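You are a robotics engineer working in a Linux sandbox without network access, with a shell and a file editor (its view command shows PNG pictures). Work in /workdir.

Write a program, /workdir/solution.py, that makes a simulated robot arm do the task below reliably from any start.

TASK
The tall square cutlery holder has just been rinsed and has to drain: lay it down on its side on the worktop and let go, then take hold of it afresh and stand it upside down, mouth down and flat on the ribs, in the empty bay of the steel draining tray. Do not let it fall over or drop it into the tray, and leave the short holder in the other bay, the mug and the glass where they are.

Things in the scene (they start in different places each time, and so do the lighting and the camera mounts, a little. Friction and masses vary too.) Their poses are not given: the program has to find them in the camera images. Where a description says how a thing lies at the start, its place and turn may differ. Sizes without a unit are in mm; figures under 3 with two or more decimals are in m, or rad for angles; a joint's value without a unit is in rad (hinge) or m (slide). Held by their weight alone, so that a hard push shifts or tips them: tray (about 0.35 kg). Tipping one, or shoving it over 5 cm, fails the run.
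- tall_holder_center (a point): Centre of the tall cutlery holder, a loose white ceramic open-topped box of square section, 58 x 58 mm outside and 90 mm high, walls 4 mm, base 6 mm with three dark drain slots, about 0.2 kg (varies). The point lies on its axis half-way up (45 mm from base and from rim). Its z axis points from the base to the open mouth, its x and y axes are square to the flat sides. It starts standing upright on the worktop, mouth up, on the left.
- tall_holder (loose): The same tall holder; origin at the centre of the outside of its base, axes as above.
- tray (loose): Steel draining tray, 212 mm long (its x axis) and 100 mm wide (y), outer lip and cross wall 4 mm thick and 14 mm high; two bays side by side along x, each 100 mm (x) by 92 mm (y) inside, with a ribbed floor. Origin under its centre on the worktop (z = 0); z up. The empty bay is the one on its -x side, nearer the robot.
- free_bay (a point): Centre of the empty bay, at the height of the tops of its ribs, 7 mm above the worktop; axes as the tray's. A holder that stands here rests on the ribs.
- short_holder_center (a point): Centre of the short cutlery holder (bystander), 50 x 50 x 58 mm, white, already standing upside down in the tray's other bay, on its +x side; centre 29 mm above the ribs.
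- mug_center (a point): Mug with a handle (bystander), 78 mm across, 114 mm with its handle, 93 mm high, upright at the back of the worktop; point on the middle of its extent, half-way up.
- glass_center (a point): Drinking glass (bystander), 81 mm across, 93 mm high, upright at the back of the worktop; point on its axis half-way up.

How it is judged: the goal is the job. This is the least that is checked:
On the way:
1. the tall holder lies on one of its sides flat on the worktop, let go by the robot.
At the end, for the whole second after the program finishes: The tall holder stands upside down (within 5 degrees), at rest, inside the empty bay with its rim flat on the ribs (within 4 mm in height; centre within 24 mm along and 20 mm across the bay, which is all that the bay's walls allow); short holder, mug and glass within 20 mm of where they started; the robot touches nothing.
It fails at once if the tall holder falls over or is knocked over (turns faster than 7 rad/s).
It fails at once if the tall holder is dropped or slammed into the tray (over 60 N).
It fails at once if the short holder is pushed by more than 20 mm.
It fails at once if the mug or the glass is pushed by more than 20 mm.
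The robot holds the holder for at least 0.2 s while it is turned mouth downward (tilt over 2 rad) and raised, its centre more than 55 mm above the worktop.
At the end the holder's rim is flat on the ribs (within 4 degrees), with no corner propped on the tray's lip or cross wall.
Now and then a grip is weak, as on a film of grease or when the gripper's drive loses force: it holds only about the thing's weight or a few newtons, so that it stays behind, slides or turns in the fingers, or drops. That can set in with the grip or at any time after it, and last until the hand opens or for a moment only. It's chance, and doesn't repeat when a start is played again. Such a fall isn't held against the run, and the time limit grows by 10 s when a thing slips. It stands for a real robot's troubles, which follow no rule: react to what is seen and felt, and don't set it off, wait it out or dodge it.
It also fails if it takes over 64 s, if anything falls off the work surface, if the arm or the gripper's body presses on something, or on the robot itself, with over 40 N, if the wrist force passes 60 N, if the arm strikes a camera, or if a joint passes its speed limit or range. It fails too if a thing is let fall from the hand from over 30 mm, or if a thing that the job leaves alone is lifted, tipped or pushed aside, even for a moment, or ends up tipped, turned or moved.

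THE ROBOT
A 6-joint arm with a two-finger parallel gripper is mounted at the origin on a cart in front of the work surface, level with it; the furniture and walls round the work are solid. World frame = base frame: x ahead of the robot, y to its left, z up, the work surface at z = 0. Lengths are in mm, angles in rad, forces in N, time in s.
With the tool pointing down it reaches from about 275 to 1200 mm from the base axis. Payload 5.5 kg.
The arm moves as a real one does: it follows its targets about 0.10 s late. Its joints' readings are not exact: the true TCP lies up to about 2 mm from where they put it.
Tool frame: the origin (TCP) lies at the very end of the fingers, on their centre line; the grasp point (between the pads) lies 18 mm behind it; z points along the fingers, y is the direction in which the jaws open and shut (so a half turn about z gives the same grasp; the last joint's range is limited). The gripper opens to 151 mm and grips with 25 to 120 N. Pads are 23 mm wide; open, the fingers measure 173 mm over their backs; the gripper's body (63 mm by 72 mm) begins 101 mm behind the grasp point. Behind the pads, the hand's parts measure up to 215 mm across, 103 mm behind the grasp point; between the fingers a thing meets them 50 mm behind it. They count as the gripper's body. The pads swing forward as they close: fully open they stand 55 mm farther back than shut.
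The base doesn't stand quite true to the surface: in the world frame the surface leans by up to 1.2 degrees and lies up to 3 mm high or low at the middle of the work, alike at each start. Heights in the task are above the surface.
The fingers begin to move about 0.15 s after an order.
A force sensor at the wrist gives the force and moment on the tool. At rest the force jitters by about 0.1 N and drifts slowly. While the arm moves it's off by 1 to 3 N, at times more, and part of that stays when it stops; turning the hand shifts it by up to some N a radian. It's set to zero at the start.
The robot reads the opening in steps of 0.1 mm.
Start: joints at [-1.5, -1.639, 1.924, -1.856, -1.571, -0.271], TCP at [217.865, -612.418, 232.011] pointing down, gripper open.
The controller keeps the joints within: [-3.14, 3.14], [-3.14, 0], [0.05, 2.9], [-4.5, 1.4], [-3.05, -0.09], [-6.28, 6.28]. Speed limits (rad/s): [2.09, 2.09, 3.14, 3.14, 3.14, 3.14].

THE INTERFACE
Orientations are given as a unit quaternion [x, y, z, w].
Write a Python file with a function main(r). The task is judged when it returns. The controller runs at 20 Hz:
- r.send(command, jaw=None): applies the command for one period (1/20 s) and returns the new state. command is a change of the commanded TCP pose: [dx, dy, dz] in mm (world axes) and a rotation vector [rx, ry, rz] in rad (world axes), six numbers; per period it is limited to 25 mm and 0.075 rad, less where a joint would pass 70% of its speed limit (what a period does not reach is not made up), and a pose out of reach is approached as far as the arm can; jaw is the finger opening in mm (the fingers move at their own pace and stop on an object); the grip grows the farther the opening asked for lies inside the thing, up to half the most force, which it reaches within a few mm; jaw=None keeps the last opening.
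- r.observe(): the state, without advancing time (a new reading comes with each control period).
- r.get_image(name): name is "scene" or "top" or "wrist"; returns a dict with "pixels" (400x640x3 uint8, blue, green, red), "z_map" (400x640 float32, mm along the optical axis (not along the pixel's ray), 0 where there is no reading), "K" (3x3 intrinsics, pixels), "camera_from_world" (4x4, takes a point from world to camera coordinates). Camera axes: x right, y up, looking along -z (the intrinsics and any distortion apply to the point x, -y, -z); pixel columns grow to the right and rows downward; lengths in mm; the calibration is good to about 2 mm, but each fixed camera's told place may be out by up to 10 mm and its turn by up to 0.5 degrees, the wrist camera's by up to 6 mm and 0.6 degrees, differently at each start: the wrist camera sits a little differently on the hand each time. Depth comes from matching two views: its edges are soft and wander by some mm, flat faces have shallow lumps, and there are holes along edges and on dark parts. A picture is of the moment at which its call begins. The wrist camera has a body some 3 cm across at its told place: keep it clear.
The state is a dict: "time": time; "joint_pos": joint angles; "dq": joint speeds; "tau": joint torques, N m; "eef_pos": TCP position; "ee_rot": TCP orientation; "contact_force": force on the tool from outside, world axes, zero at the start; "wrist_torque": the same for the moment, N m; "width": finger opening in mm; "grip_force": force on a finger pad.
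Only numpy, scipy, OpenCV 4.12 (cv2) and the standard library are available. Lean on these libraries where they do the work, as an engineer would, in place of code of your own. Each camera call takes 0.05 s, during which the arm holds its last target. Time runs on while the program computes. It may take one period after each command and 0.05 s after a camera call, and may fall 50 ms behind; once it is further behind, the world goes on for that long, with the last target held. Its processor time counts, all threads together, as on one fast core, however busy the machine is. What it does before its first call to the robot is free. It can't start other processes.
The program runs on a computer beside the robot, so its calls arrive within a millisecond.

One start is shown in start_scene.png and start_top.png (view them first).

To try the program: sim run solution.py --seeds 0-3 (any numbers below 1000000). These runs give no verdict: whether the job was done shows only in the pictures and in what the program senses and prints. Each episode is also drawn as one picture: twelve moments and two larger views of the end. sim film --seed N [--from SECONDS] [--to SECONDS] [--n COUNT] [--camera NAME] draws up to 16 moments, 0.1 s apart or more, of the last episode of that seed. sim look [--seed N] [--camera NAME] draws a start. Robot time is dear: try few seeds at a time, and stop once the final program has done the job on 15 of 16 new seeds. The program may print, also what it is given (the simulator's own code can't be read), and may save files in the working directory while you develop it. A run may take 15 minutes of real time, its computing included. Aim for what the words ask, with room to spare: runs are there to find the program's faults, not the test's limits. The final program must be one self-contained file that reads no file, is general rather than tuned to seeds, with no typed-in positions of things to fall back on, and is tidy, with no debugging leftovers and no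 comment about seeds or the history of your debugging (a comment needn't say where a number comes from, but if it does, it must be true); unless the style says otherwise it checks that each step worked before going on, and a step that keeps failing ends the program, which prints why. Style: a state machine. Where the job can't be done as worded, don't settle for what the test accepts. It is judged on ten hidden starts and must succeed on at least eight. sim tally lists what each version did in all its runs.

View /workdir/start_scene.png

View /workdir/start_top.png

```bash
cd /workdir; ls -la; sim --help; sim run --help; sim look --help; sim film --help; nproc; python3 -V
```

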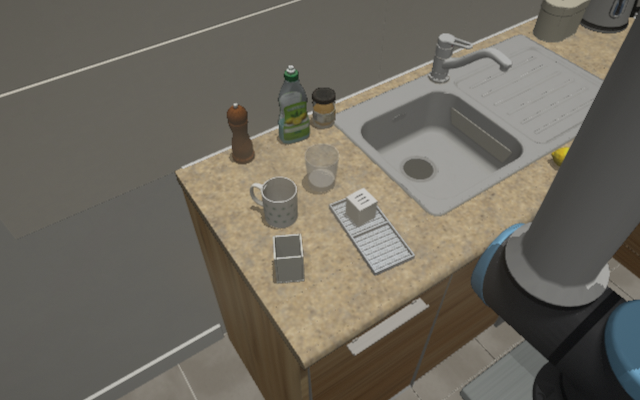

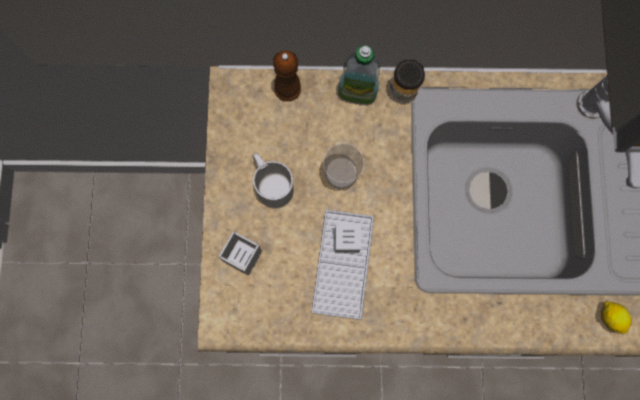

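```text
total 668
drwxr-xr-x  3 agent agent   4096 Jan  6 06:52 .
drwxr-xr-x 23 root  root    4096 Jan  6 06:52 ..
drwxr-xr-x  2 agent agent   4096 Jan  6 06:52 pics
-rw-r--r--  1 agent agent 301777 Jan  1  1970 start_scene.png
-rw-r--r--  1 agent agent 366901 Jan  1  1970 start_top.png
usage: sim [-h] {run,look,film,tally} ...

positional arguments:
  {run,look,film,tally}

options:
  -h, --help            show this help message and exit
usage: sim run [-h] [--seeds SEEDS] [--film] program

positional arguments:
  program

options:
  -h, --help     show this help message and exit
  --seeds SEEDS
  --film
usage: sim look [-h] [--seed SEED] [--camera CAMERA]

options:
  -h, --help       show this help message and exit
  --seed SEED
  --camera CAMERA
usage: sim film [-h] [--seed SEED] [--from START] [--to STOP] [--n N]
                [--camera CAMERA]

options:
  -h, --help       show this help message and exit
  --seed SEED
  --from START
  --to STOP
  --n N
  --camera CAMERA
4
Python 3.13.15
```

```bash
cd /workdir; mkdir -p data; cat > probe.py <<'E'
import numpy as np, pickle, time, os
def main(r):
    s=r.observe(); print(s)
    d={n:r.get_image(n) for n in ("scene","top","wrist")}
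    d['s']=s
    for n in ("scene","top","wrist"):
        print(n,d[n].keys(),d[n]['K'],np.linalg.inv(d[n]['camera_from_world']).round(3))
    k=len(os.listdir('data'))
    pickle.dump(d,open(f'data/p{k}.pkl','wb'))
E
sim run probe.py --seeds 0; ls pics data; for s in 1 2 3 4; do sim look --seed $s --camera top; done; sim look --seed 1
```

```text
seed 0: ran (1.45 s)
  peaks (forces smoothed over 0.04 s; joint_speed as a share of its limit): {'wrist_N': 0.04, 'joint_speed': 0.0}
  printed:
    {'time': 0.0, 'joint_pos': array([-1.50002674, -1.6387147 ,  1.92425111, -1.85628999, -1.5707995 ,
           -0.27106942]), 'dq': array([ 5.23186290e-04, -2.84066591e-04, -1.09665618e-03,  7.56826166e-06,
           -7.52908099e-04, -5.83689608e-05]), 'tau': array([ 6.39413107e-01, -3.98833993e+01, -4.72830270e+01, -4.59219177e+00,
            5.68482969e-02,  1.68673180e-02]), 'eef_pos': array([ 217.84647831, -612.39040728,  231.98474198]), 'ee_rot': array([ 8.17074126e-01, -5.76532629e-01, -1.47540049e-05, -1.55446686e-05]), 'contact_force': array([0., 0., 0.]), 'wrist_torque': array([-6.33589554e-05, -8.91480744e-04,  5.39265973e-04]), 'grip_force': 0.0, 'width': 150.822}
    scene dict_keys(['pixels', 'z_map', 'K', 'camera_from_world']) [[496.28397689   0.         321.1353843 ]
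     [  0.         496.28397689 203.02780776]
     [  0.           0.           1.        ]] [[-6.07000e-01  6.02000e-01 -5.18000e-01  2.93720e+01]
     [-7.94000e-01 -4.70000e-01  3.85000e-01  5.46134e+02]
     [-1.10000e-02  6.45000e-01  7.64000e-01  8.76957e+02]
     [ 0.00000e+00  0.00000e+00  0.00000e+00  1.00000e+00]]
    top dict_keys(['pixels', 'z_map', 'K', 'camera_from_world']) [[667.98158616   0.         312.64817996]
     [  0.         667.98158616 209.17373778]
     [  0.           0.           1.        ]] [[-0.000000e+00  9.860000e-01 -1.640000e-01  4.050040e+02]
     [-1.000000e+00 -1.000000e-03 -2.000000e-03  1.626800e+02]
     [-2.000000e-03  1.640000e-01  9.860000e-01  1.359439e+03]
     [ 0.000000e+00  0.000000e+00  0.000000e+00  1.000000e+00]]
    wrist dict_keys(['pixels', 'z_map', 'K', 'camera_from_world']) [[325.13091867   0.         317.90758642]
     [  0.         325.13091867 195.8049217 ]
     [  0.           0.           1.        ]] [[-9.42000e-01  3.12000e-01  1.21000e-01  2.67466e+02]
     [-3.35000e-01 -8.79000e-01 -3.39000e-01 -6.98244e+02]
     [ 0.00000e+00 -3.60000e-01  9.33000e-01  4.55635e+02]
     [ 0.00000e+00  0.00000e+00  0.00000e+00  1.00000e+00]]
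1 run
data:
p0.pkl

pics:
picture: /workdir/pics/look_1.png
picture: /workdir/pics/look_2.png
picture: /workdir/pics/look_3.png
picture: /workdir/pics/look_4.png
picture: /workdir/pics/look_5.png
```

```bash
cd /workdir; python3 -c "
import cv2,numpy as np,pickle
im=[cv2.imread(f'pics/look_{i}.png') for i in range(1,6)]
print([i.shape for i in im])
cv2.imwrite('a.png',np.vstack([np.hstack(im[:2]),np.hstack(im[2:4])]))
d=pickle.load(open('data/p0.pkl','rb'))
rows=[]
for n in ('scene','top','wrist'):
    z=d[n]['z_map'];K=d[n]['K'];T=np.linalg.inv(d[n]['camera_from_world'])
    v,u=np.mgrid[:400,:640]
    P=np.stack([(u-K[0,2])/K[0,0]*z,-(v-K[1,2])/K[1,1]*z,-z],-1)@T[:3,:3].T+T[:3,3]
    h=cv2.applyColorMap(np.clip((P[...,2]+20)*2,0,255).astype('u1'),cv2.COLORMAP_TURBO);h[z==0]=0
    rows.append(np.hstack([d[n]['pixels'],h]))
cv2.imwrite('b.png',np.vstack(rows))
"; python3 -c "import matplotlib"
```

View /workdir/a.png

View /workdir/b.png

View /workdir/pics/look_5.png

```text
[(400, 640, 3), (400, 640, 3), (400, 640, 3), (400, 640, 3), (400, 640, 3)]
Traceback (most recent call last):
  File "<string>", line 1, in <module>
    import matplotlib
ModuleNotFoundError: No module named 'matplotlib'
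```

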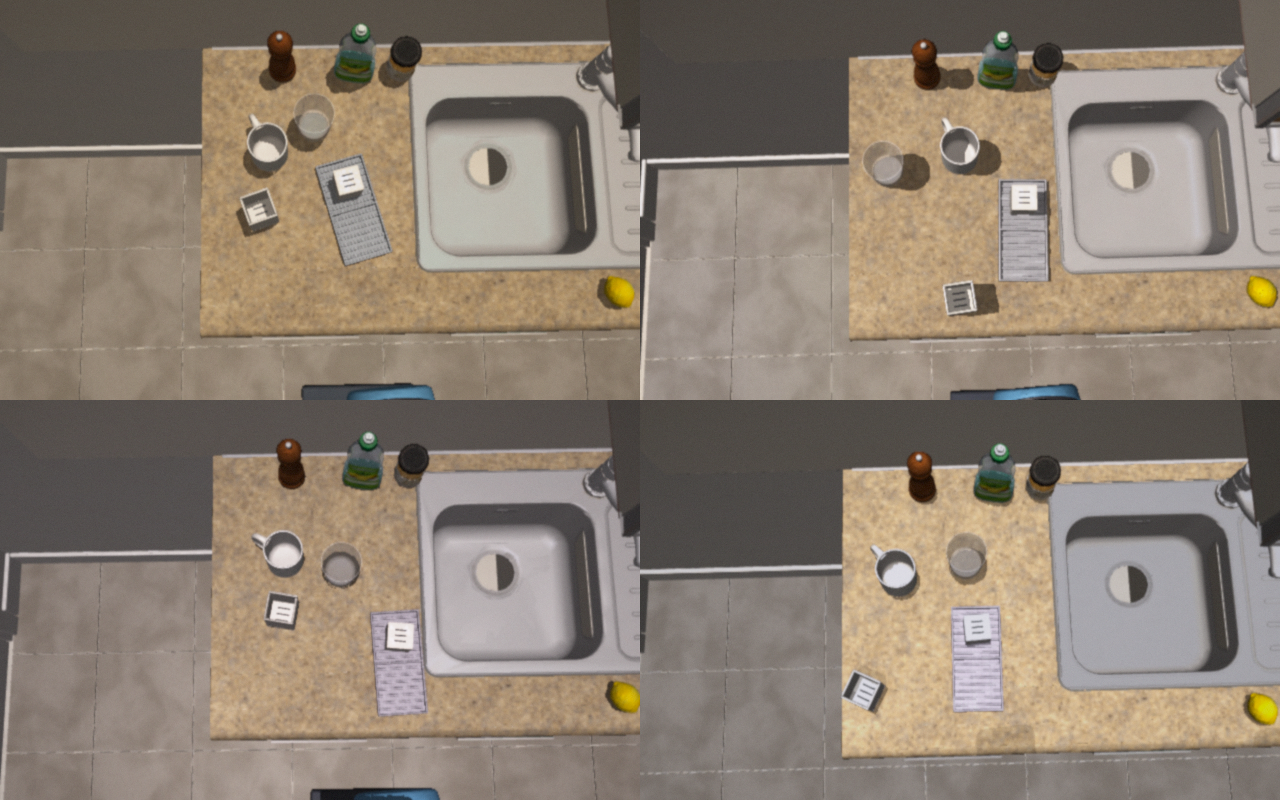

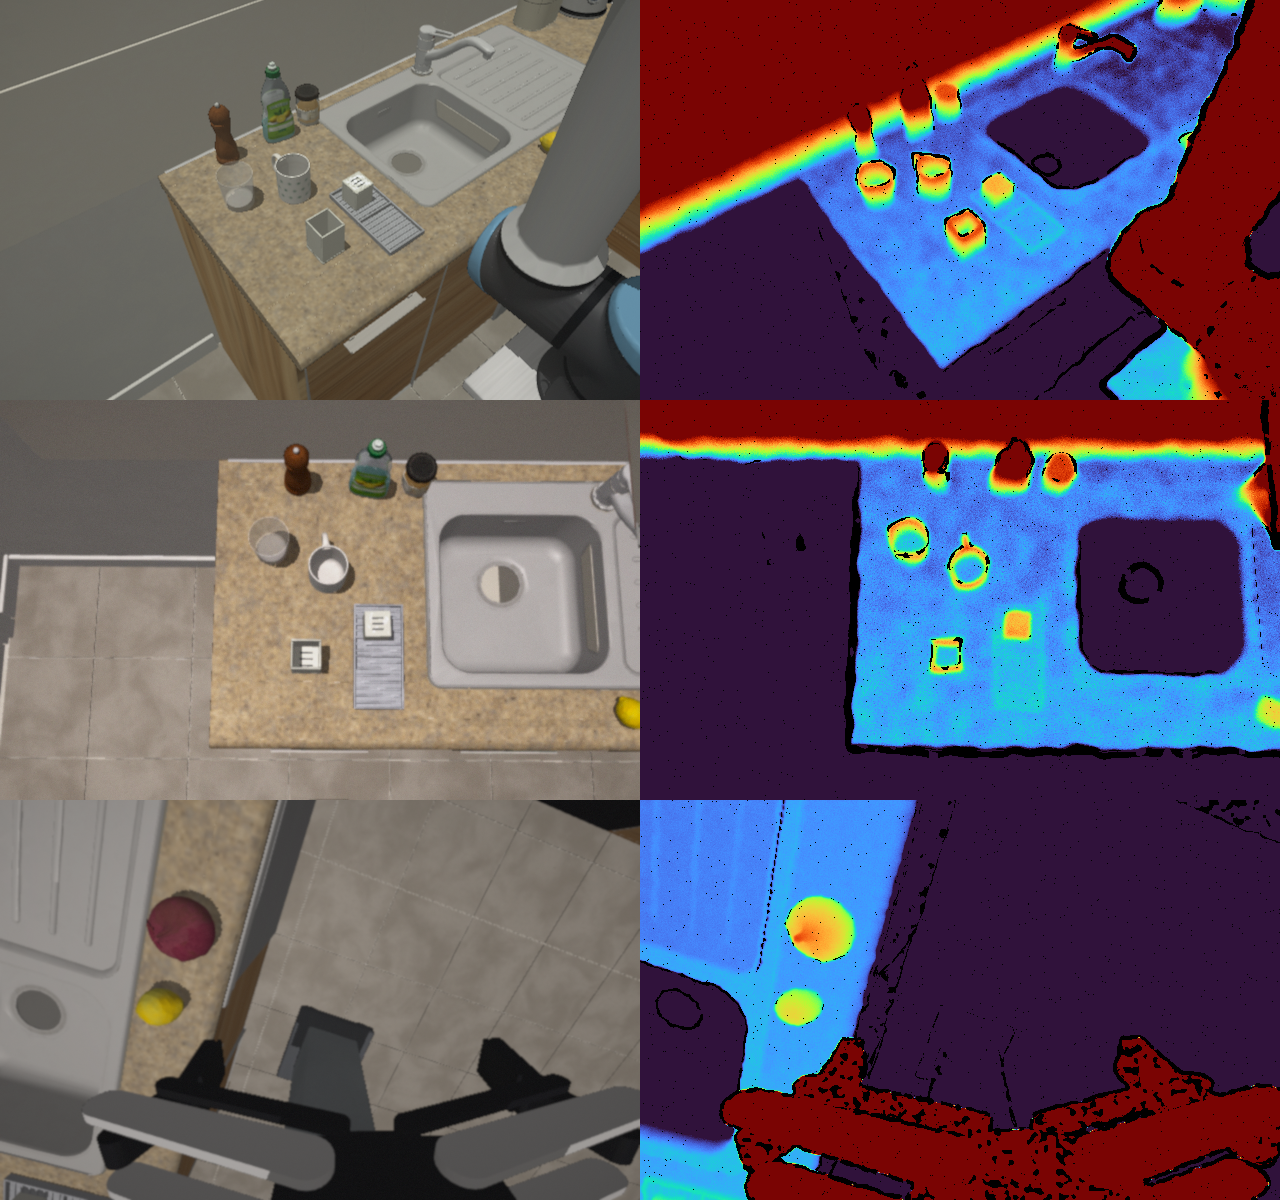

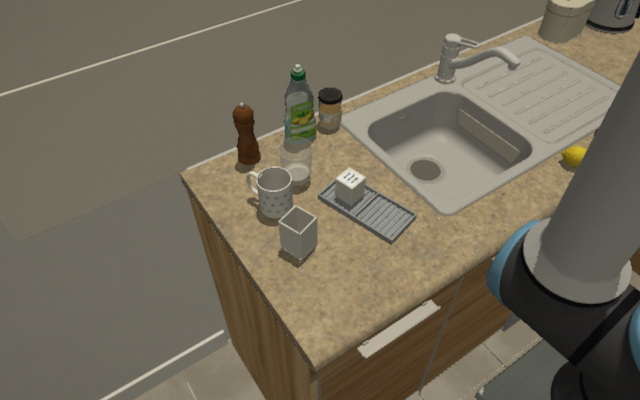

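```bash
cd /workdir; cat > dev.py <<'E'
import cv2,numpy as np,pickle
from scipy.spatial.transform import Rotation as Rot
np.set_printoptions(precision=3,suppress=True,linewidth=150)
def cloud(im):
    z=im['z_map'];K=im['K'];T=np.linalg.inv(im['camera_from_world'])
    v,u=np.mgrid[:400,:640]
    return np.stack([(u-K[0,2])/K[0,0]*z,-(v-K[1,2])/K[1,1]*z,-z],-1)@T[:3,:3].T+T[:3,3]
def pose(s):
    T=np.eye(4);T[:3,:3]=Rot.from_quat(s['ee_rot']).as_matrix();T[:3,3]=s['eef_pos'];return T
def scat(P,C,i,j,lo,hi,sc,step=20):
    W=int((hi[0]-lo[0])*sc);H=int((hi[1]-lo[1])*sc);im=np.full((H,W,3),255,'u1')
    for x in range(int(np.ceil(lo[0]/step))*step,hi[0],step):
        X=int((x-lo[0])*sc);cv2.line(im,(X,0),(X,H),(220,220,220));cv2.putText(im,str(x),(X,10),0,.33,(0,0,0))
    for y in range(int(np.ceil(lo[1]/step))*step,hi[1],step):
        Y=int((hi[1]-y)*sc);cv2.line(im,(0,Y),(W,Y),(220,220,220));cv2.putText(im,str(y),(0,Y),0,.33,(0,0,0))
    u=((P[:,i]-lo[0])*sc).astype(int);v=((hi[1]-P[:,j])*sc).astype(int);m=(u>=0)&(u<W)&(v>=0)&(v<H)
    im[v[m],u[m]]=C[m] if np.ndim(C)==2 else C
    return im
E
python3 -c "
from dev import *
d=pickle.load(open('data/p0.pkl','rb'));s=d['s']
D=[180.7,0,0,174.15,119.85,116.55];A=[0,-612.7,-571.55,0,0,0];al=[np.pi/2,0,0,np.pi/2,-np.pi/2,0]
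T=np.diag([-1.,-1,1,1])
for q,dd,a,l in zip(s['joint_pos'],D,A,al):
    c,n=np.cos(q),np.sin(q);T=T@np.array([[c,-n*np.cos(l),n*np.sin(l),a*c],[n,c*np.cos(l),-c*np.sin(l),a*n],[0,np.sin(l),np.cos(l),dd],[0,0,0,1]]);print(T[:3,3])
print(np.linalg.inv(T)@pose(s))
Ti=np.linalg.inv(pose(s));print(Ti@np.linalg.inv(d['wrist']['camera_from_world']))
m=d['wrist']['z_map']>0
P=cloud(d['wrist'])[m]@Ti[:3,:3].T+Ti[:3,3];C=d['wrist']['pixels'][m]
k=P[:,2]<20
cv2.imwrite('a.png',np.hstack([scat(P[k],C[k],1,2,(-130,-180),(130,20),3.5),scat(P[k],C[k],0,2,(-60,-180),(60,20),3.5)]))
P=np.vstack([cloud(d[n])[d[n]['z_map']>0] for n in ('top','scene')]);P=P[P[:,2]>-40];P=P[np.argsort(P[:,2])]
C=cv2.applyColorMap(np.clip((P[:,2]+40)/1.5,0,255).astype('u1'),cv2.COLORMAP_TURBO)[:,0]
cv2.imwrite('b.png',np.hstack([scat(P,C,0,1,(-200,-900),(1200,800),.55,100),scat(P,C,0,2,(-200,-400),(1200,1300),.55,100)]))
"
```

View /workdir/a.png

View /workdir/b.png

```text
[  0.    0.  180.7]
[ -2.94   41.478 791.987]
[  35.838 -505.558  630.998]
[ 209.552 -493.244  630.998]
[ 218.027 -612.794  630.993]
[ 218.026 -612.789  514.443]
[[  0.      1.      0.      0.038]
 [ -1.      0.     -0.      0.424]
 [ -0.     -0.      1.    282.458]
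 [  0.      0.      0.      1.   ]]
[[  -0.       0.933    0.36    97.51 ]
 [   1.       0.      -0.     -17.971]
 [  -0.       0.36    -0.933 -223.655]
 [   0.       0.       0.       1.   ]]
```

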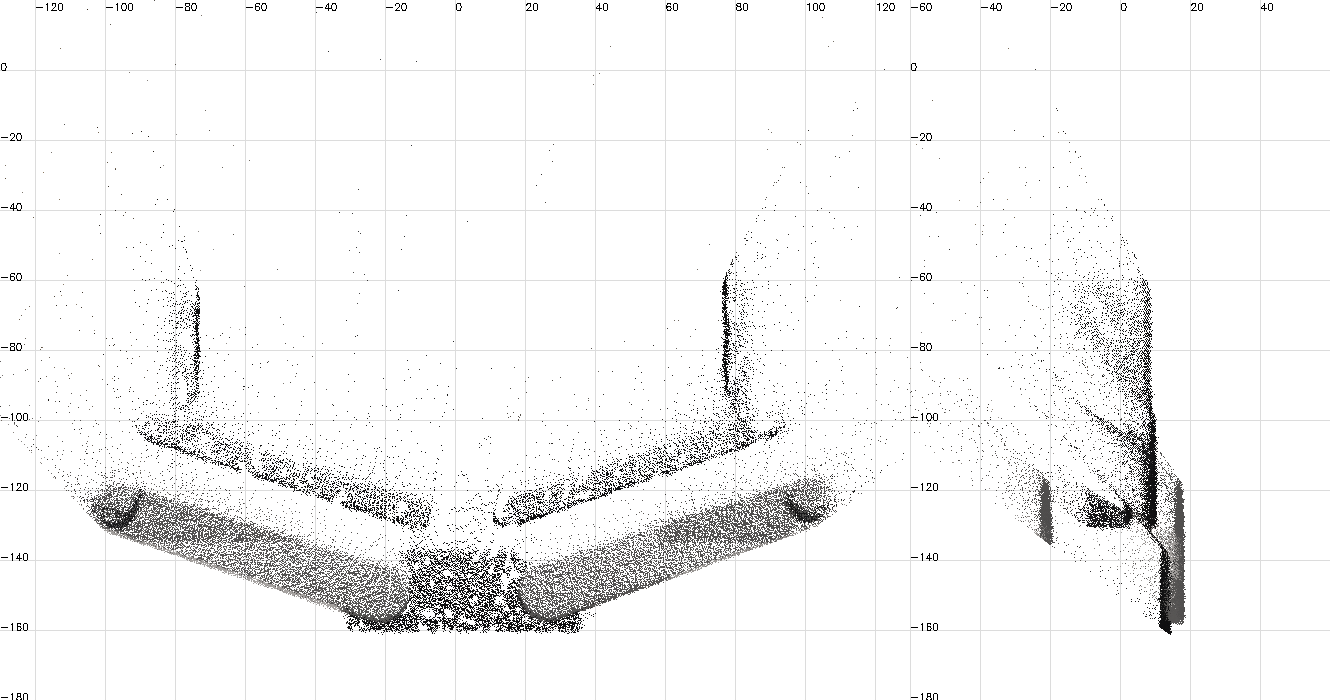

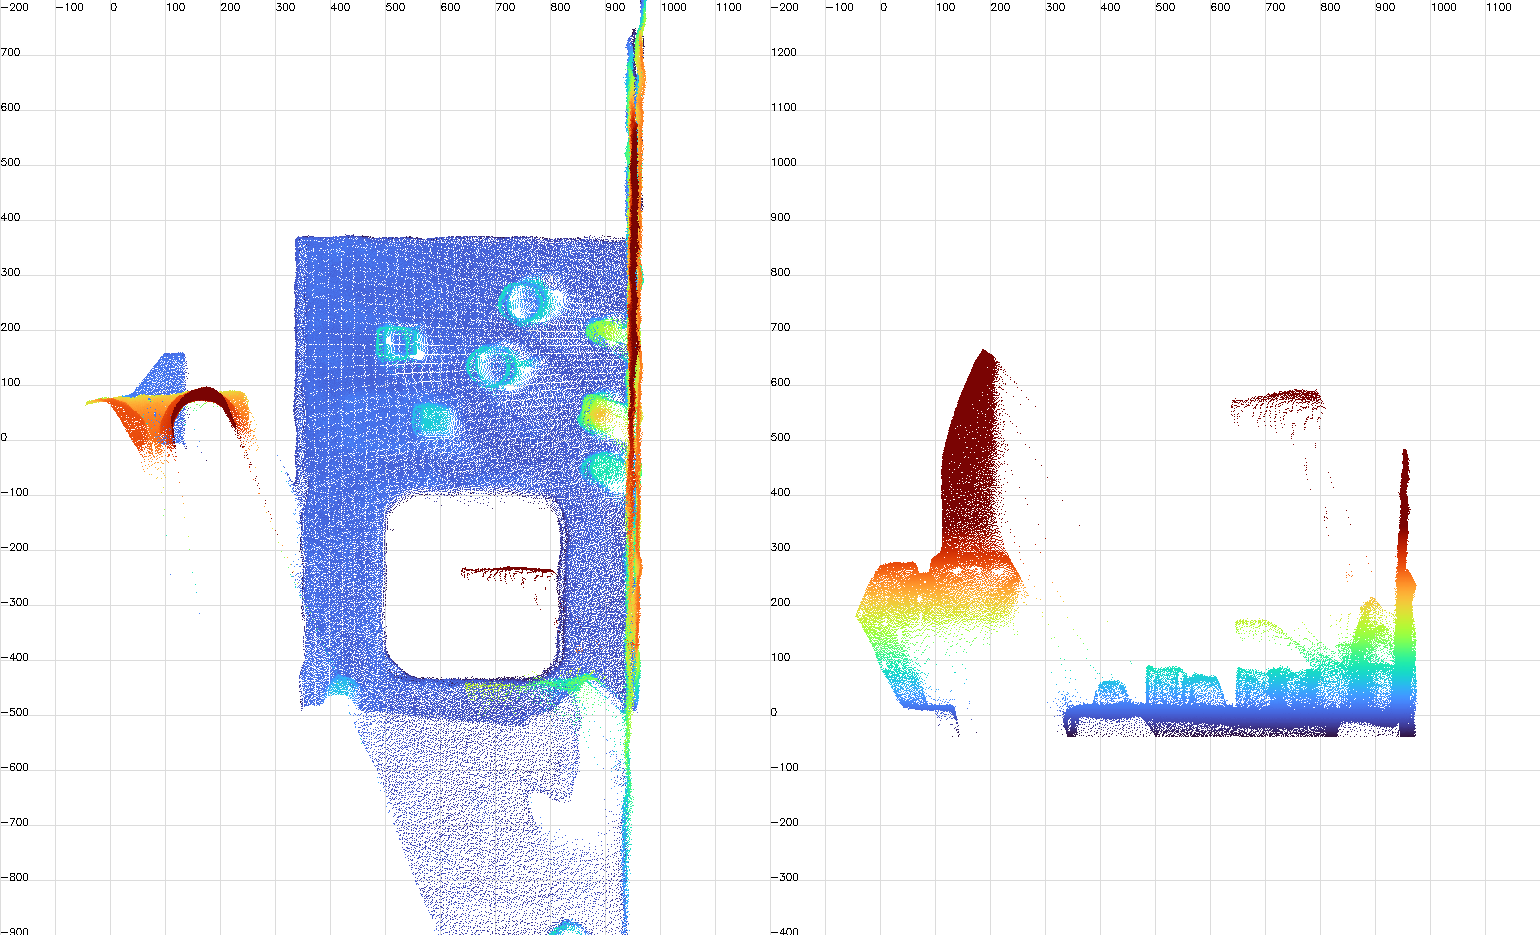

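```bash
cd /workdir; rm data/*; cat > probe.py <<'E'
import numpy as np, pickle, time, os
from scipy.spatial.transform import Rotation as Rot
DOWN=np.diag([1.,-1,-1])
def main(r):
    s=r.observe()
    d={n:r.get_image(n) for n in ("scene","top","wrist")}
    d['s']=s; d['views']=[]; log=[]
    cur=[np.array(s['eef_pos']),Rot.from_quat(s['ee_rot'])]
    def go(p,yaw,pitch,T,jaw=None):
        R1=Rot.from_matrix(Rot.from_euler('ZY',[yaw,pitch]).as_matrix()@DOWN);p=np.array(p,float)
        rv=(R1*cur[1].inv()).as_rotvec();dp=p-cur[0];n=int(T*20)
        u=np.linspace(0,1,n+1);u=np.diff(u-np.sin(2*np.pi*u)/2/np.pi)
        for k in u: log.append(r.send(np.r_[dp*k,rv*k],jaw))
        for k in range(8):
            s=r.send(np.zeros(6));log.append(s)
            if k in(1,3,5,7):print((s['eef_pos']-p).round(2),end=' ')
        print(s['contact_force'].round(1),s['width'],s['joint_pos'].round(2))
        cur[:]=[p,R1]
        d['views'].append((r.observe(),r.get_image('wrist')))
    go([500,100,220],-np.pi/2,0,3.2)
    go([500,300,220],-np.pi/2,0,1.2,85)
    go([500,180,170],-np.pi/2,-.5,1.2,58)
    d['log']=log
    k=len(os.listdir('data'))
    pickle.dump(d,open(f'data/p{k}.pkl','wb'))
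E
for s in 0 1 2 3 4; do sim run probe.py --seeds $s; done; ls pics
```

```text
seed 0: ran (8.4 s)
  peaks (forces smoothed over 0.04 s; joint_speed as a share of its limit): {'wrist_N': 1.54, 'joint_speed': 0.5}
  printed:
    [-0.01 -0.07  0.02] [ 0.01 -0.04  0.02] [-0.   -0.02  0.01] [-0.01 -0.03  0.01] [ 0.2 -0.1 -0.1] 150.822 [-0.15 -1.89  2.14 -1.82 -1.57  1.42]
    [-0.02 -0.2   0.01] [-0.01 -0.06 -0.04] [-0.01 -0.05 -0.01] [ 0.01 -0.01  0.02] [ 0.2 -0.2 -0.1] 85.05 [ 0.24 -1.75  2.04 -1.86 -1.57  1.81]
    [-0.07  0.15 -0.03] [0.03 0.   0.02] [-0.   -0.04  0.  ] [-0.01 -0.01  0.01] [ 0.3 -0.1 -0.6] 57.96 [ 0.36 -1.62  2.08 -1.84 -2.04  1.97]
seed 0 drawn, picture: /workdir/pics/film_2_0.png
1 run
seed 1: ran (8.4 s)
  peaks (forces smoothed over 0.04 s; joint_speed as a share of its limit): {'wrist_N': 1.54, 'joint_speed': 0.5}
  printed:
    [-0.04 -0.04  0.01] [-0.03  0.01  0.02] [-0.02 -0.    0.02] [ 0.01 -0.02  0.03] [-0.2  0.  -0. ] 150.822 [-0.15 -1.89  2.14 -1.82 -1.57  1.42]
    [ 0.01 -0.25 -0.  ] [-0.03 -0.01 -0.04] [0.02 0.01 0.01] [0.01 0.03 0.05] [-0.2 -0.   0.2] 85.05 [ 0.24 -1.75  2.04 -1.86 -1.57  1.81]
    [-0.1   0.21 -0.07] [-0.04  0.01 -0.02] [-0.02  0.03  0.02] [-0.02 -0.01  0.01] [-0.1  0.4  0.3] 57.96 [ 0.36 -1.62  2.08 -1.84 -2.04  1.97]
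seed 1 drawn, picture: /workdir/pics/film_3_1.png
1 run
seed 2: ran (8.47 s, 0.07 s of it while the program computed)
  peaks (forces smoothed over 0.04 s; joint_speed as a share of its limit): {'wrist_N': 1.54, 'joint_speed': 0.5}
  printed:
    [-0.04 -0.07  0.04] [-0.02 -0.03  0.02] [-0.02 -0.02  0.  ] [-0.04 -0.01  0.03] [ 0.2 -0.4  0.1] 150.822 [-0.15 -1.89  2.14 -1.82 -1.57  1.42]
    [-0.06 -0.2   0.02] [-0.05 -0.05 -0.01] [-0.02 -0.02  0.03] [-0.02 -0.02  0.01] [ 0.  -0.4  0.1] 85.05 [ 0.24 -1.75  2.04 -1.86 -1.57  1.81]
    [-0.07  0.17  0.01] [-0.04  0.02 -0.01] [0.01 0.01 0.06] [-0.   -0.03  0.05] [ 0.1 -0.   0.1] 57.96 [ 0.36 -1.62  2.08 -1.84 -2.04  1.97]
seed 2 drawn, picture: /workdir/pics/film_4_2.png
1 run
seed 3: ran (8.47 s, 0.07 s of it while the program computed)
  peaks (forces smoothed over 0.04 s; joint_speed as a share of its limit): {'wrist_N': 1.54, 'joint_speed': 0.5}
  printed:
    [-0.02 -0.04  0.03] [-0.02 -0.04 -0.01] [-0.03 -0.03  0.02] [-0.01  0.01  0.01] [-0.1 -0.4 -0.2] 150.822 [-0.15 -1.89  2.14 -1.82 -1.57  1.42]
    [-0.06 -0.19 -0.01] [-0.02 -0.04 -0.01] [-0.05  0.   -0.  ] [-0.04  0.01 -0.01] [ 0.1 -0.1 -0.4] 85.05 [ 0.24 -1.75  2.04 -1.86 -1.57  1.81]
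    [-0.09  0.16 -0.03] [-0.03  0.06 -0.03] [-0.08  0.05 -0.03] [-0.04 -0.01 -0.01] [-0.2 -0.1 -0.3] 57.96 [ 0.36 -1.62  2.08 -1.84 -2.04  1.97]
seed 3 drawn, picture: /workdir/pics/film_5_3.png
1 run
seed 4: ran (8.4 s)
  peaks (forces smoothed over 0.04 s; joint_speed as a share of its limit): {'wrist_N': 1.54, 'joint_speed': 0.5}
  printed:
    [-0.02 -0.09  0.04] [-0.   -0.03  0.02] [0.01 0.   0.04] [-0.02 -0.03  0.02] [0.5 0.3 0.3] 150.822 [-0.15 -1.89  2.14 -1.82 -1.57  1.42]
    [-0.04 -0.22  0.  ] [-0.05 -0.03 -0.02] [-0.05 -0.01  0.02] [-0.03 -0.05 -0.  ] [ 0.1  0.4 -0.1] 85.05 [ 0.24 -1.75  2.04 -1.86 -1.57  1.81]
    [-0.1   0.15 -0.06] [-0.04 -0.02 -0.03] [-0.02 -0.   -0.  ] [ 0.01 -0.03  0.04] [0.3 0.5 0.2] 57.96 [ 0.36 -1.62  2.08 -1.84 -2.04  1.97]
seed 4 drawn, picture: /workdir/pics/film_6_4.png
1 run
film_2_0.png
film_3_1.png
film_4_2.png
film_5_3.png
film_6_4.png
look_1.png
look_2.png
look_3.png
look_4.png
look_5.png
```

```bash
cd /workdir; python3 -c "
from dev import *
rows=[]
for k,j in ((0,0),(0,2),(3,0),(4,1)):
    d=pickle.load(open(f'data/p{k}.pkl','rb'));s,im=d['views'][j]
    P=cloud(im);z=im['z_map']
    h=cv2.applyColorMap(np.clip((P[...,2]+10)*(6 if j==0 else 2.3),0,255).astype('u1'),cv2.COLORMAP_TURBO);h[z==0]=0
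    rows.append(np.hstack([im['pixels'],h]))
cv2.imwrite('b.png',np.vstack(rows))
print([round(s['width'],1) for s in d['log'][70:100]])
rows=[]
for k,j in ((0,1),(0,2),(1,2),(2,2)):
    d=pickle.load(open(f'data/p{k}.pkl','rb'));s,im=d['views'][j];Ti=np.linalg.inv(pose(s))
    m=im['z_map']>0
    P=cloud(im)[m]@Ti[:3,:3].T+Ti[:3,3];C=im['pixels'][m];k=P[:,2]<10
    rows.append(np.hstack([scat(P[k],C[k],1,2,(-100,-170),(100,10),3),scat(P[k],C[k],0,2,(-40,-170),(40,10),3)]))
cv2.imwrite('a.png',np.vstack([np.hstack(rows[:2]),np.hstack(rows[2:])]))
"
```

View /workdir/a.png

View /workdir/b.png

View /workdir/pics/film_2_0.png

```text
[150.8, 150.8, 150.8, 150.8, 150.8, 146.4, 140.7, 134.3, 126.9, 118.7, 109.7, 99.9, 89.6, 85.2, 85.0, 85.0, 85.0, 85.0, 85.0, 85.0, 85.0, 85.0, 85.0, 85.0, 85.0, 85.0, 85.0, 85.0, 85.0, 85.0]
```

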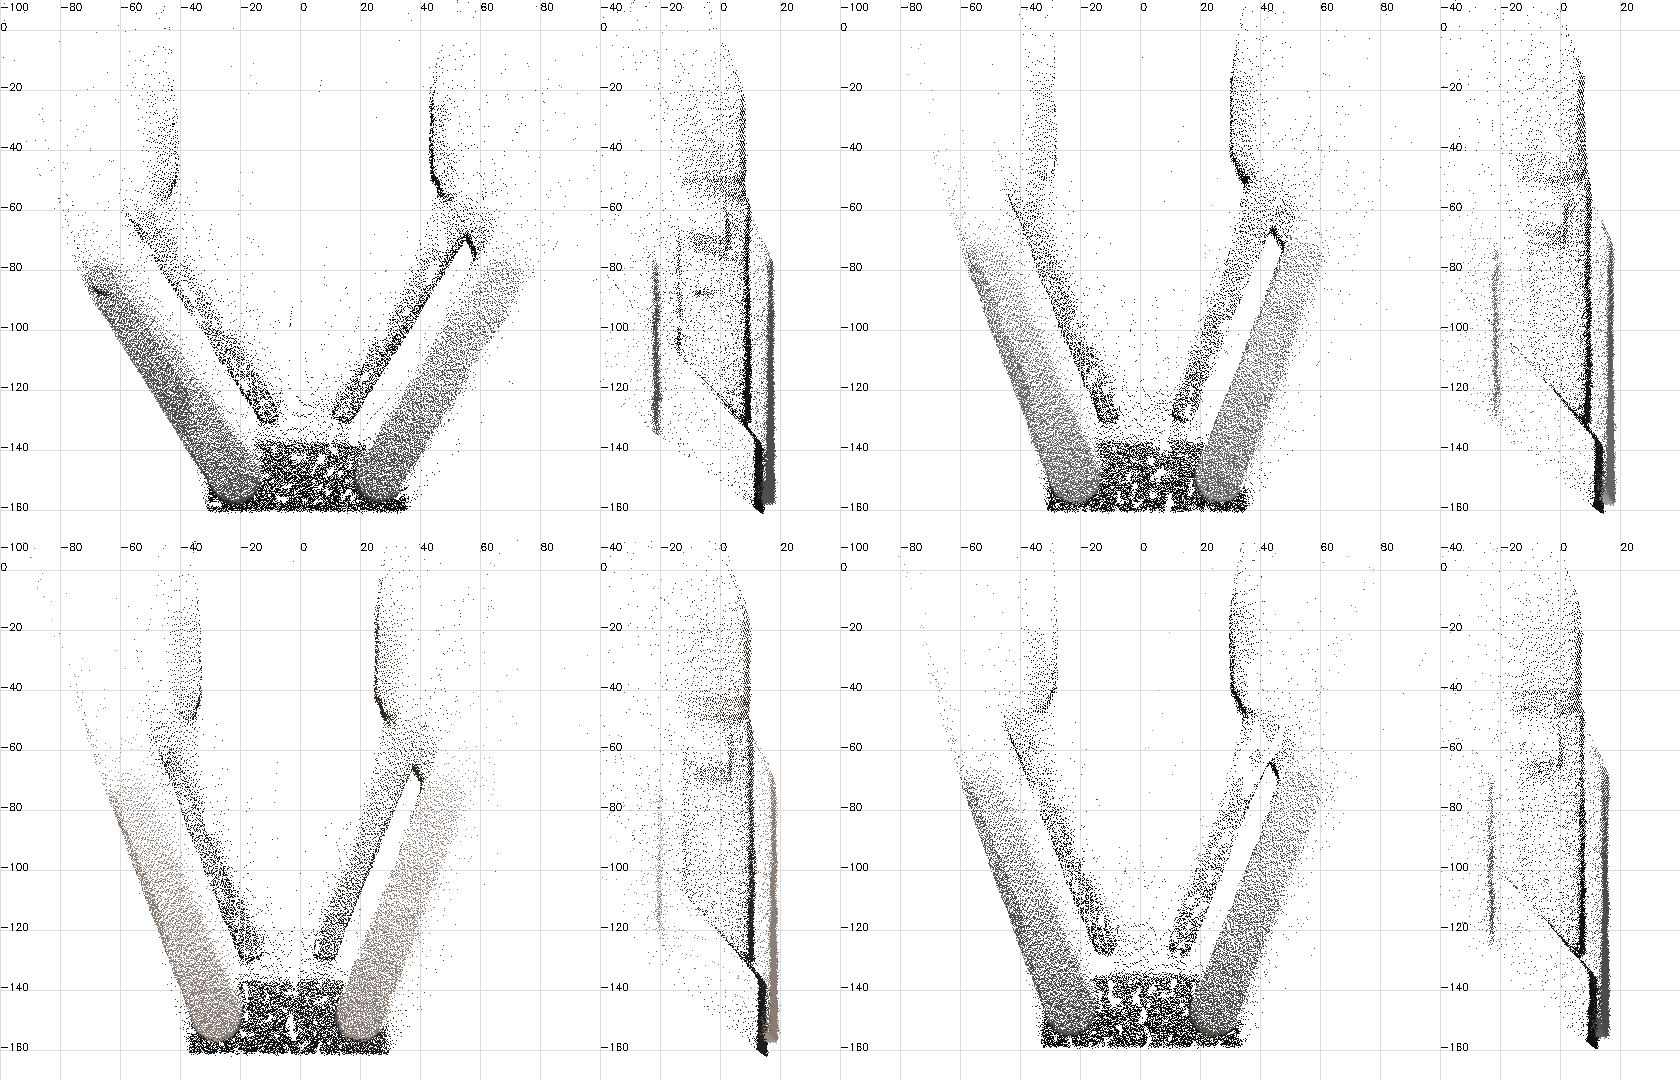

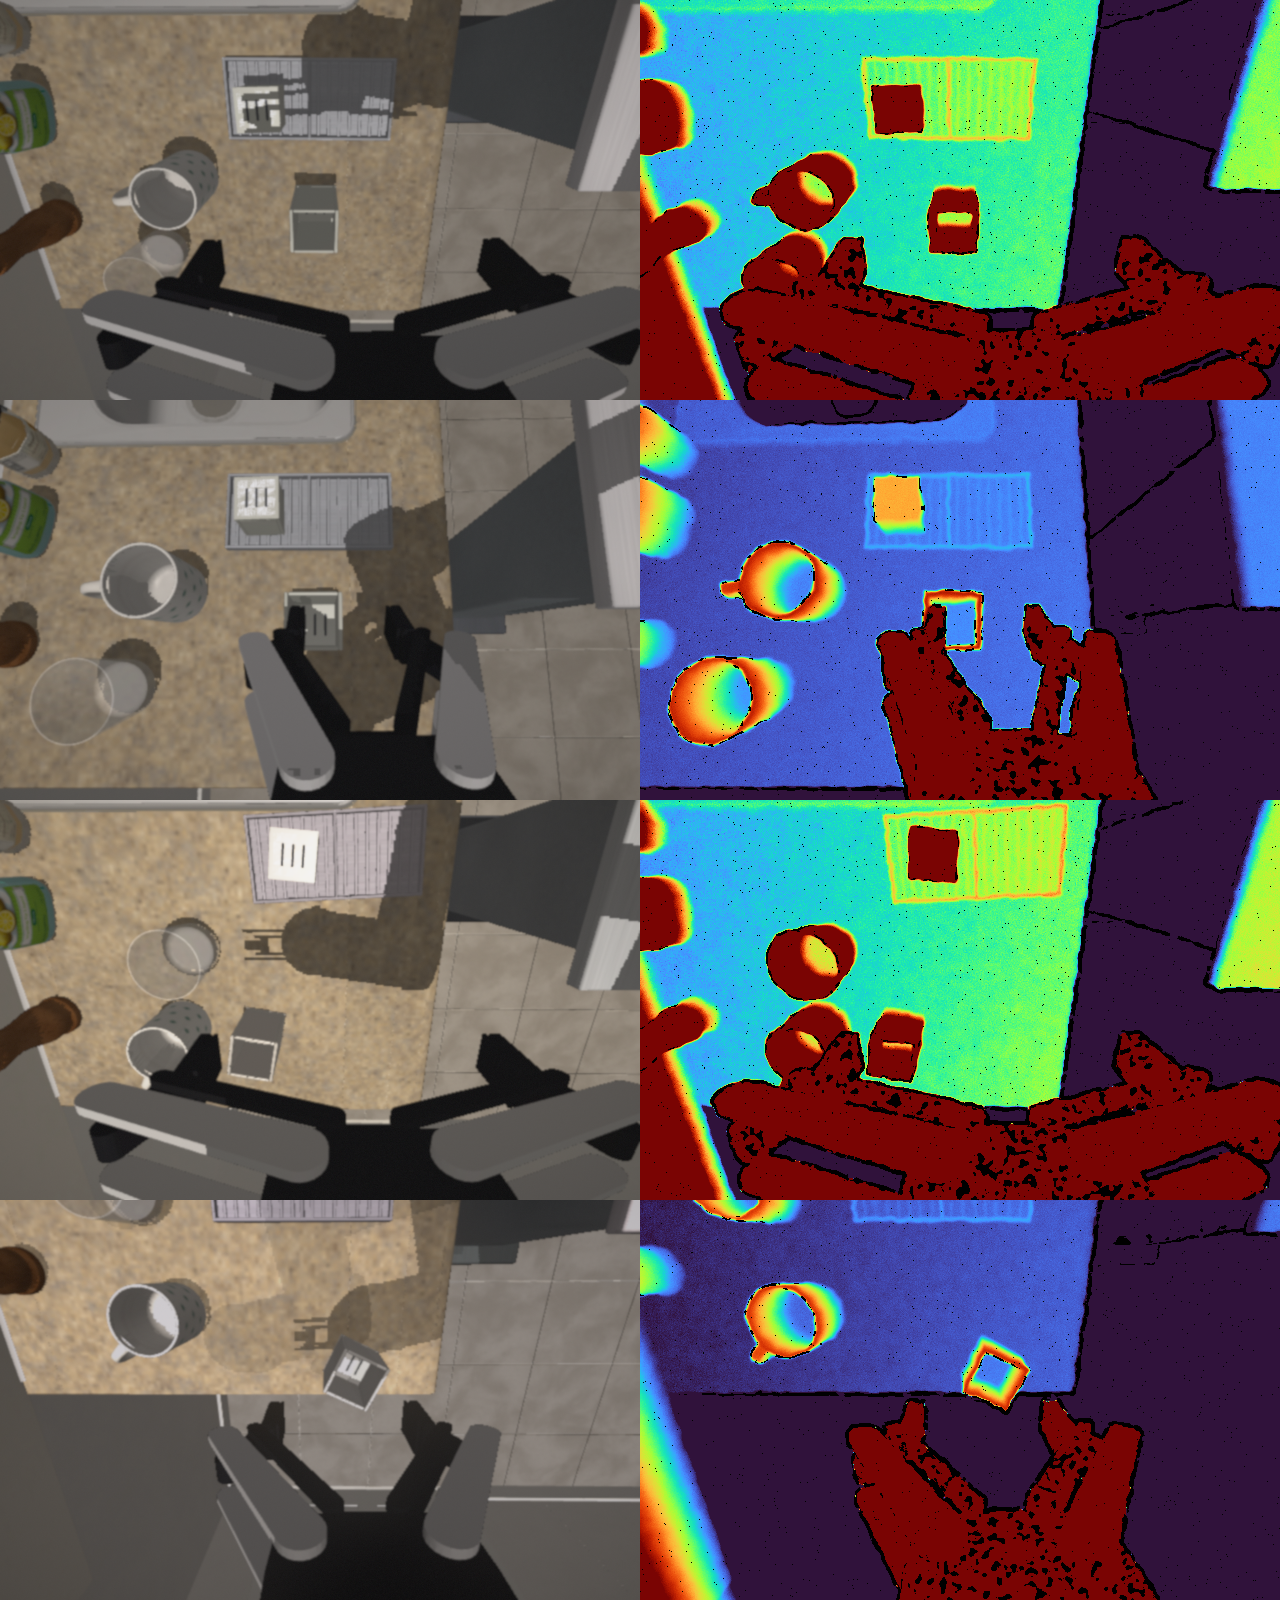

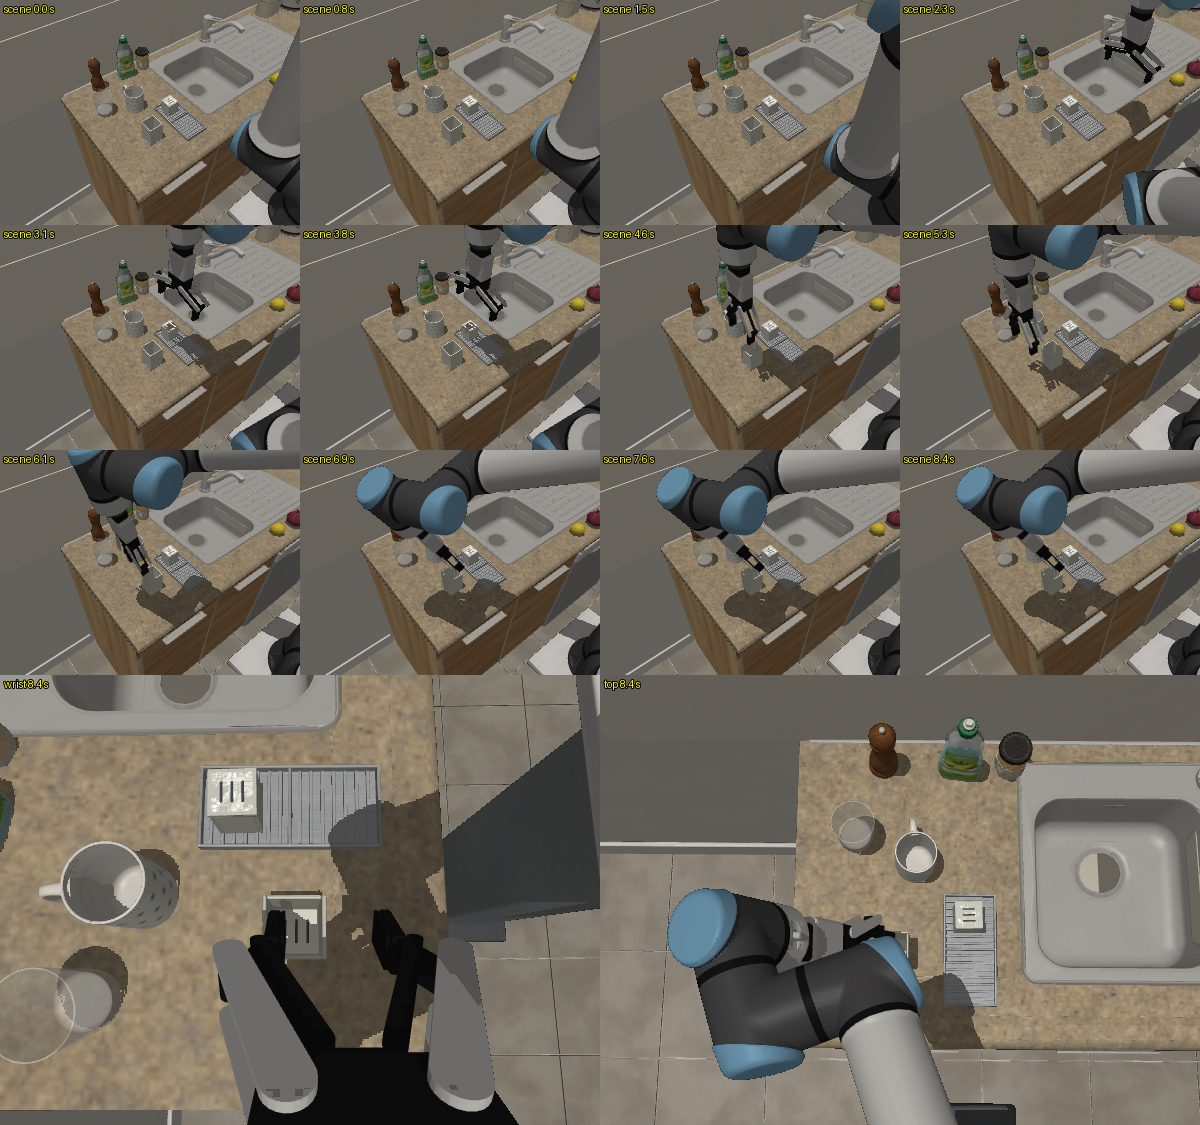

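```bash
cd /workdir; cat > cal.py <<'E'
from dev import *
def feat(s,im):
    Ti=np.linalg.inv(pose(s));m=im['z_map']>0
    P=cloud(im)[m]@Ti[:3,:3].T+Ti[:3,3]
    P=P[(P[:,2]<-100)&(P[:,0]>5)]
    side=P[(np.abs(P[:,1])>45)&(np.abs(P[:,1])<85)&(P[:,2]<-122)]
    x=np.percentile(side[:,0],70)
    Q=P[np.abs(P[:,0]-x)<1.5]
    A=np.c_[Q[:,1:],np.ones(len(Q))];pl=np.linalg.lstsq(A,Q[:,0],rcond=None)[0]
    L,R=Q[Q[:,1]<0],Q[Q[:,1]>0]
    return np.array([np.median(Q[:,0]),np.percentile(L[:,1],98),np.percentile(R[:,1],2),(np.percentile(L[:,1],98)+np.percentile(R[:,1],2))/2,np.percentile(L[:,2],2),np.percentile(R[:,2],2),*np.degrees(pl[:2]),len(L),len(R)])
if __name__=='__main__':
  for k in range(5):
    d=pickle.load(open(f'data/p{k}.pkl','rb'))
    print(feat(d['s'],d['wrist']));print(feat(*d['views'][0]))
    for im in [d['top'],d['scene']]+[v[1] for v in d['views']]:
        P=cloud(im)[im['z_map']>0];P=P[(P[:,0]>360)&(P[:,0]<850)&(P[:,1]>-50)&(P[:,1]<340)&(abs(P[:,2])<30)]
        A=np.c_[P[:,:2]-[550,150],np.ones(len(P))];m=np.ones(len(P),bool)
        for t in (10,6,4,3,2.5,2.5):
            c=np.linalg.lstsq(A[m],P[m,2],rcond=None)[0];m=abs(A@c-P[:,2])<t
        print('   ',np.degrees(c[:2]),c[2].round(1),(A@c-P[:,2])[m].std().round(2))
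E
python3 cal.py
```

```text
[  16.895  -15.688   20.338    2.325 -156.211 -155.758    0.098   -0.016 9874.    9407.   ]
[  16.858  -15.73    20.25     2.26  -156.323 -155.853    0.107   -0.097 9837.    9428.   ]
    [-1.318 -0.072] 7.0 1.41
    [-1.404  0.496] 3.0 1.35
    [-0.781  0.242] 4.7 0.9
    [-0.715  0.211] 4.7 0.89
    [-0.805  0.195] 2.9 0.83
[  17.93   -21.786   13.911   -3.937 -155.494 -155.618    0.136   -0.03  9593.    9661.   ]
[  17.921  -21.805   13.897   -3.954 -155.513 -155.452    0.145   -0.057 9593.    9649.   ]
    [-1.234  0.372] -0.6 1.4
    [-0.986  0.519] -4.0 1.34
    [-1.1    0.307] 5.3 0.9
    [-1.058  0.233] 5.3 0.91
    [-1.117  0.24 ] 3.9 0.84
[  15.013  -17.304   18.853    0.775 -153.474 -153.737   -0.171    0.124 9425.    8919.   ]
[  14.996  -17.367   18.851    0.742 -153.374 -153.753   -0.179    0.017 9444.    8844.   ]
    [-1.198 -0.006] 11.0 1.4
    [-0.911  0.509] -7.1 1.35
    [-1.571  0.131] 0.3 0.9
    [-1.518  0.118] 0.7 0.9
    [-1.336  0.083] -1.3 0.84
[   20.621   -17.357    18.208     0.426  -156.744  -156.587     0.001     0.046 10057.     9430.   ]
[   20.626   -17.616    18.257     0.321  -156.902  -156.6      -0.003    -0.07  10016.     9437.   ]
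    [-1.323 -0.206] 8.6 1.41
    [-0.914 -0.246] -1.0 1.35
    [-1.017  0.275] 5.9 0.9
    [-0.949  0.261] 5.7 0.9
    [-0.947  0.243] 5.6 0.83
[  20.801  -17.928   17.942    0.007 -149.628 -149.515    0.25     0.12  8138.    8467.   ]
[  20.752  -17.949   17.902   -0.024 -149.498 -149.328    0.274    0.028 8154.    8433.   ]
    [-1.478  0.381] -8.2 1.4
    [-1.421  0.124] 5.6 1.35
    [-1.121  0.305] -1.5 0.91
    [-1.071  0.286] -1.6 0.91
    [-1.197  0.256] -0.8 0.83
```

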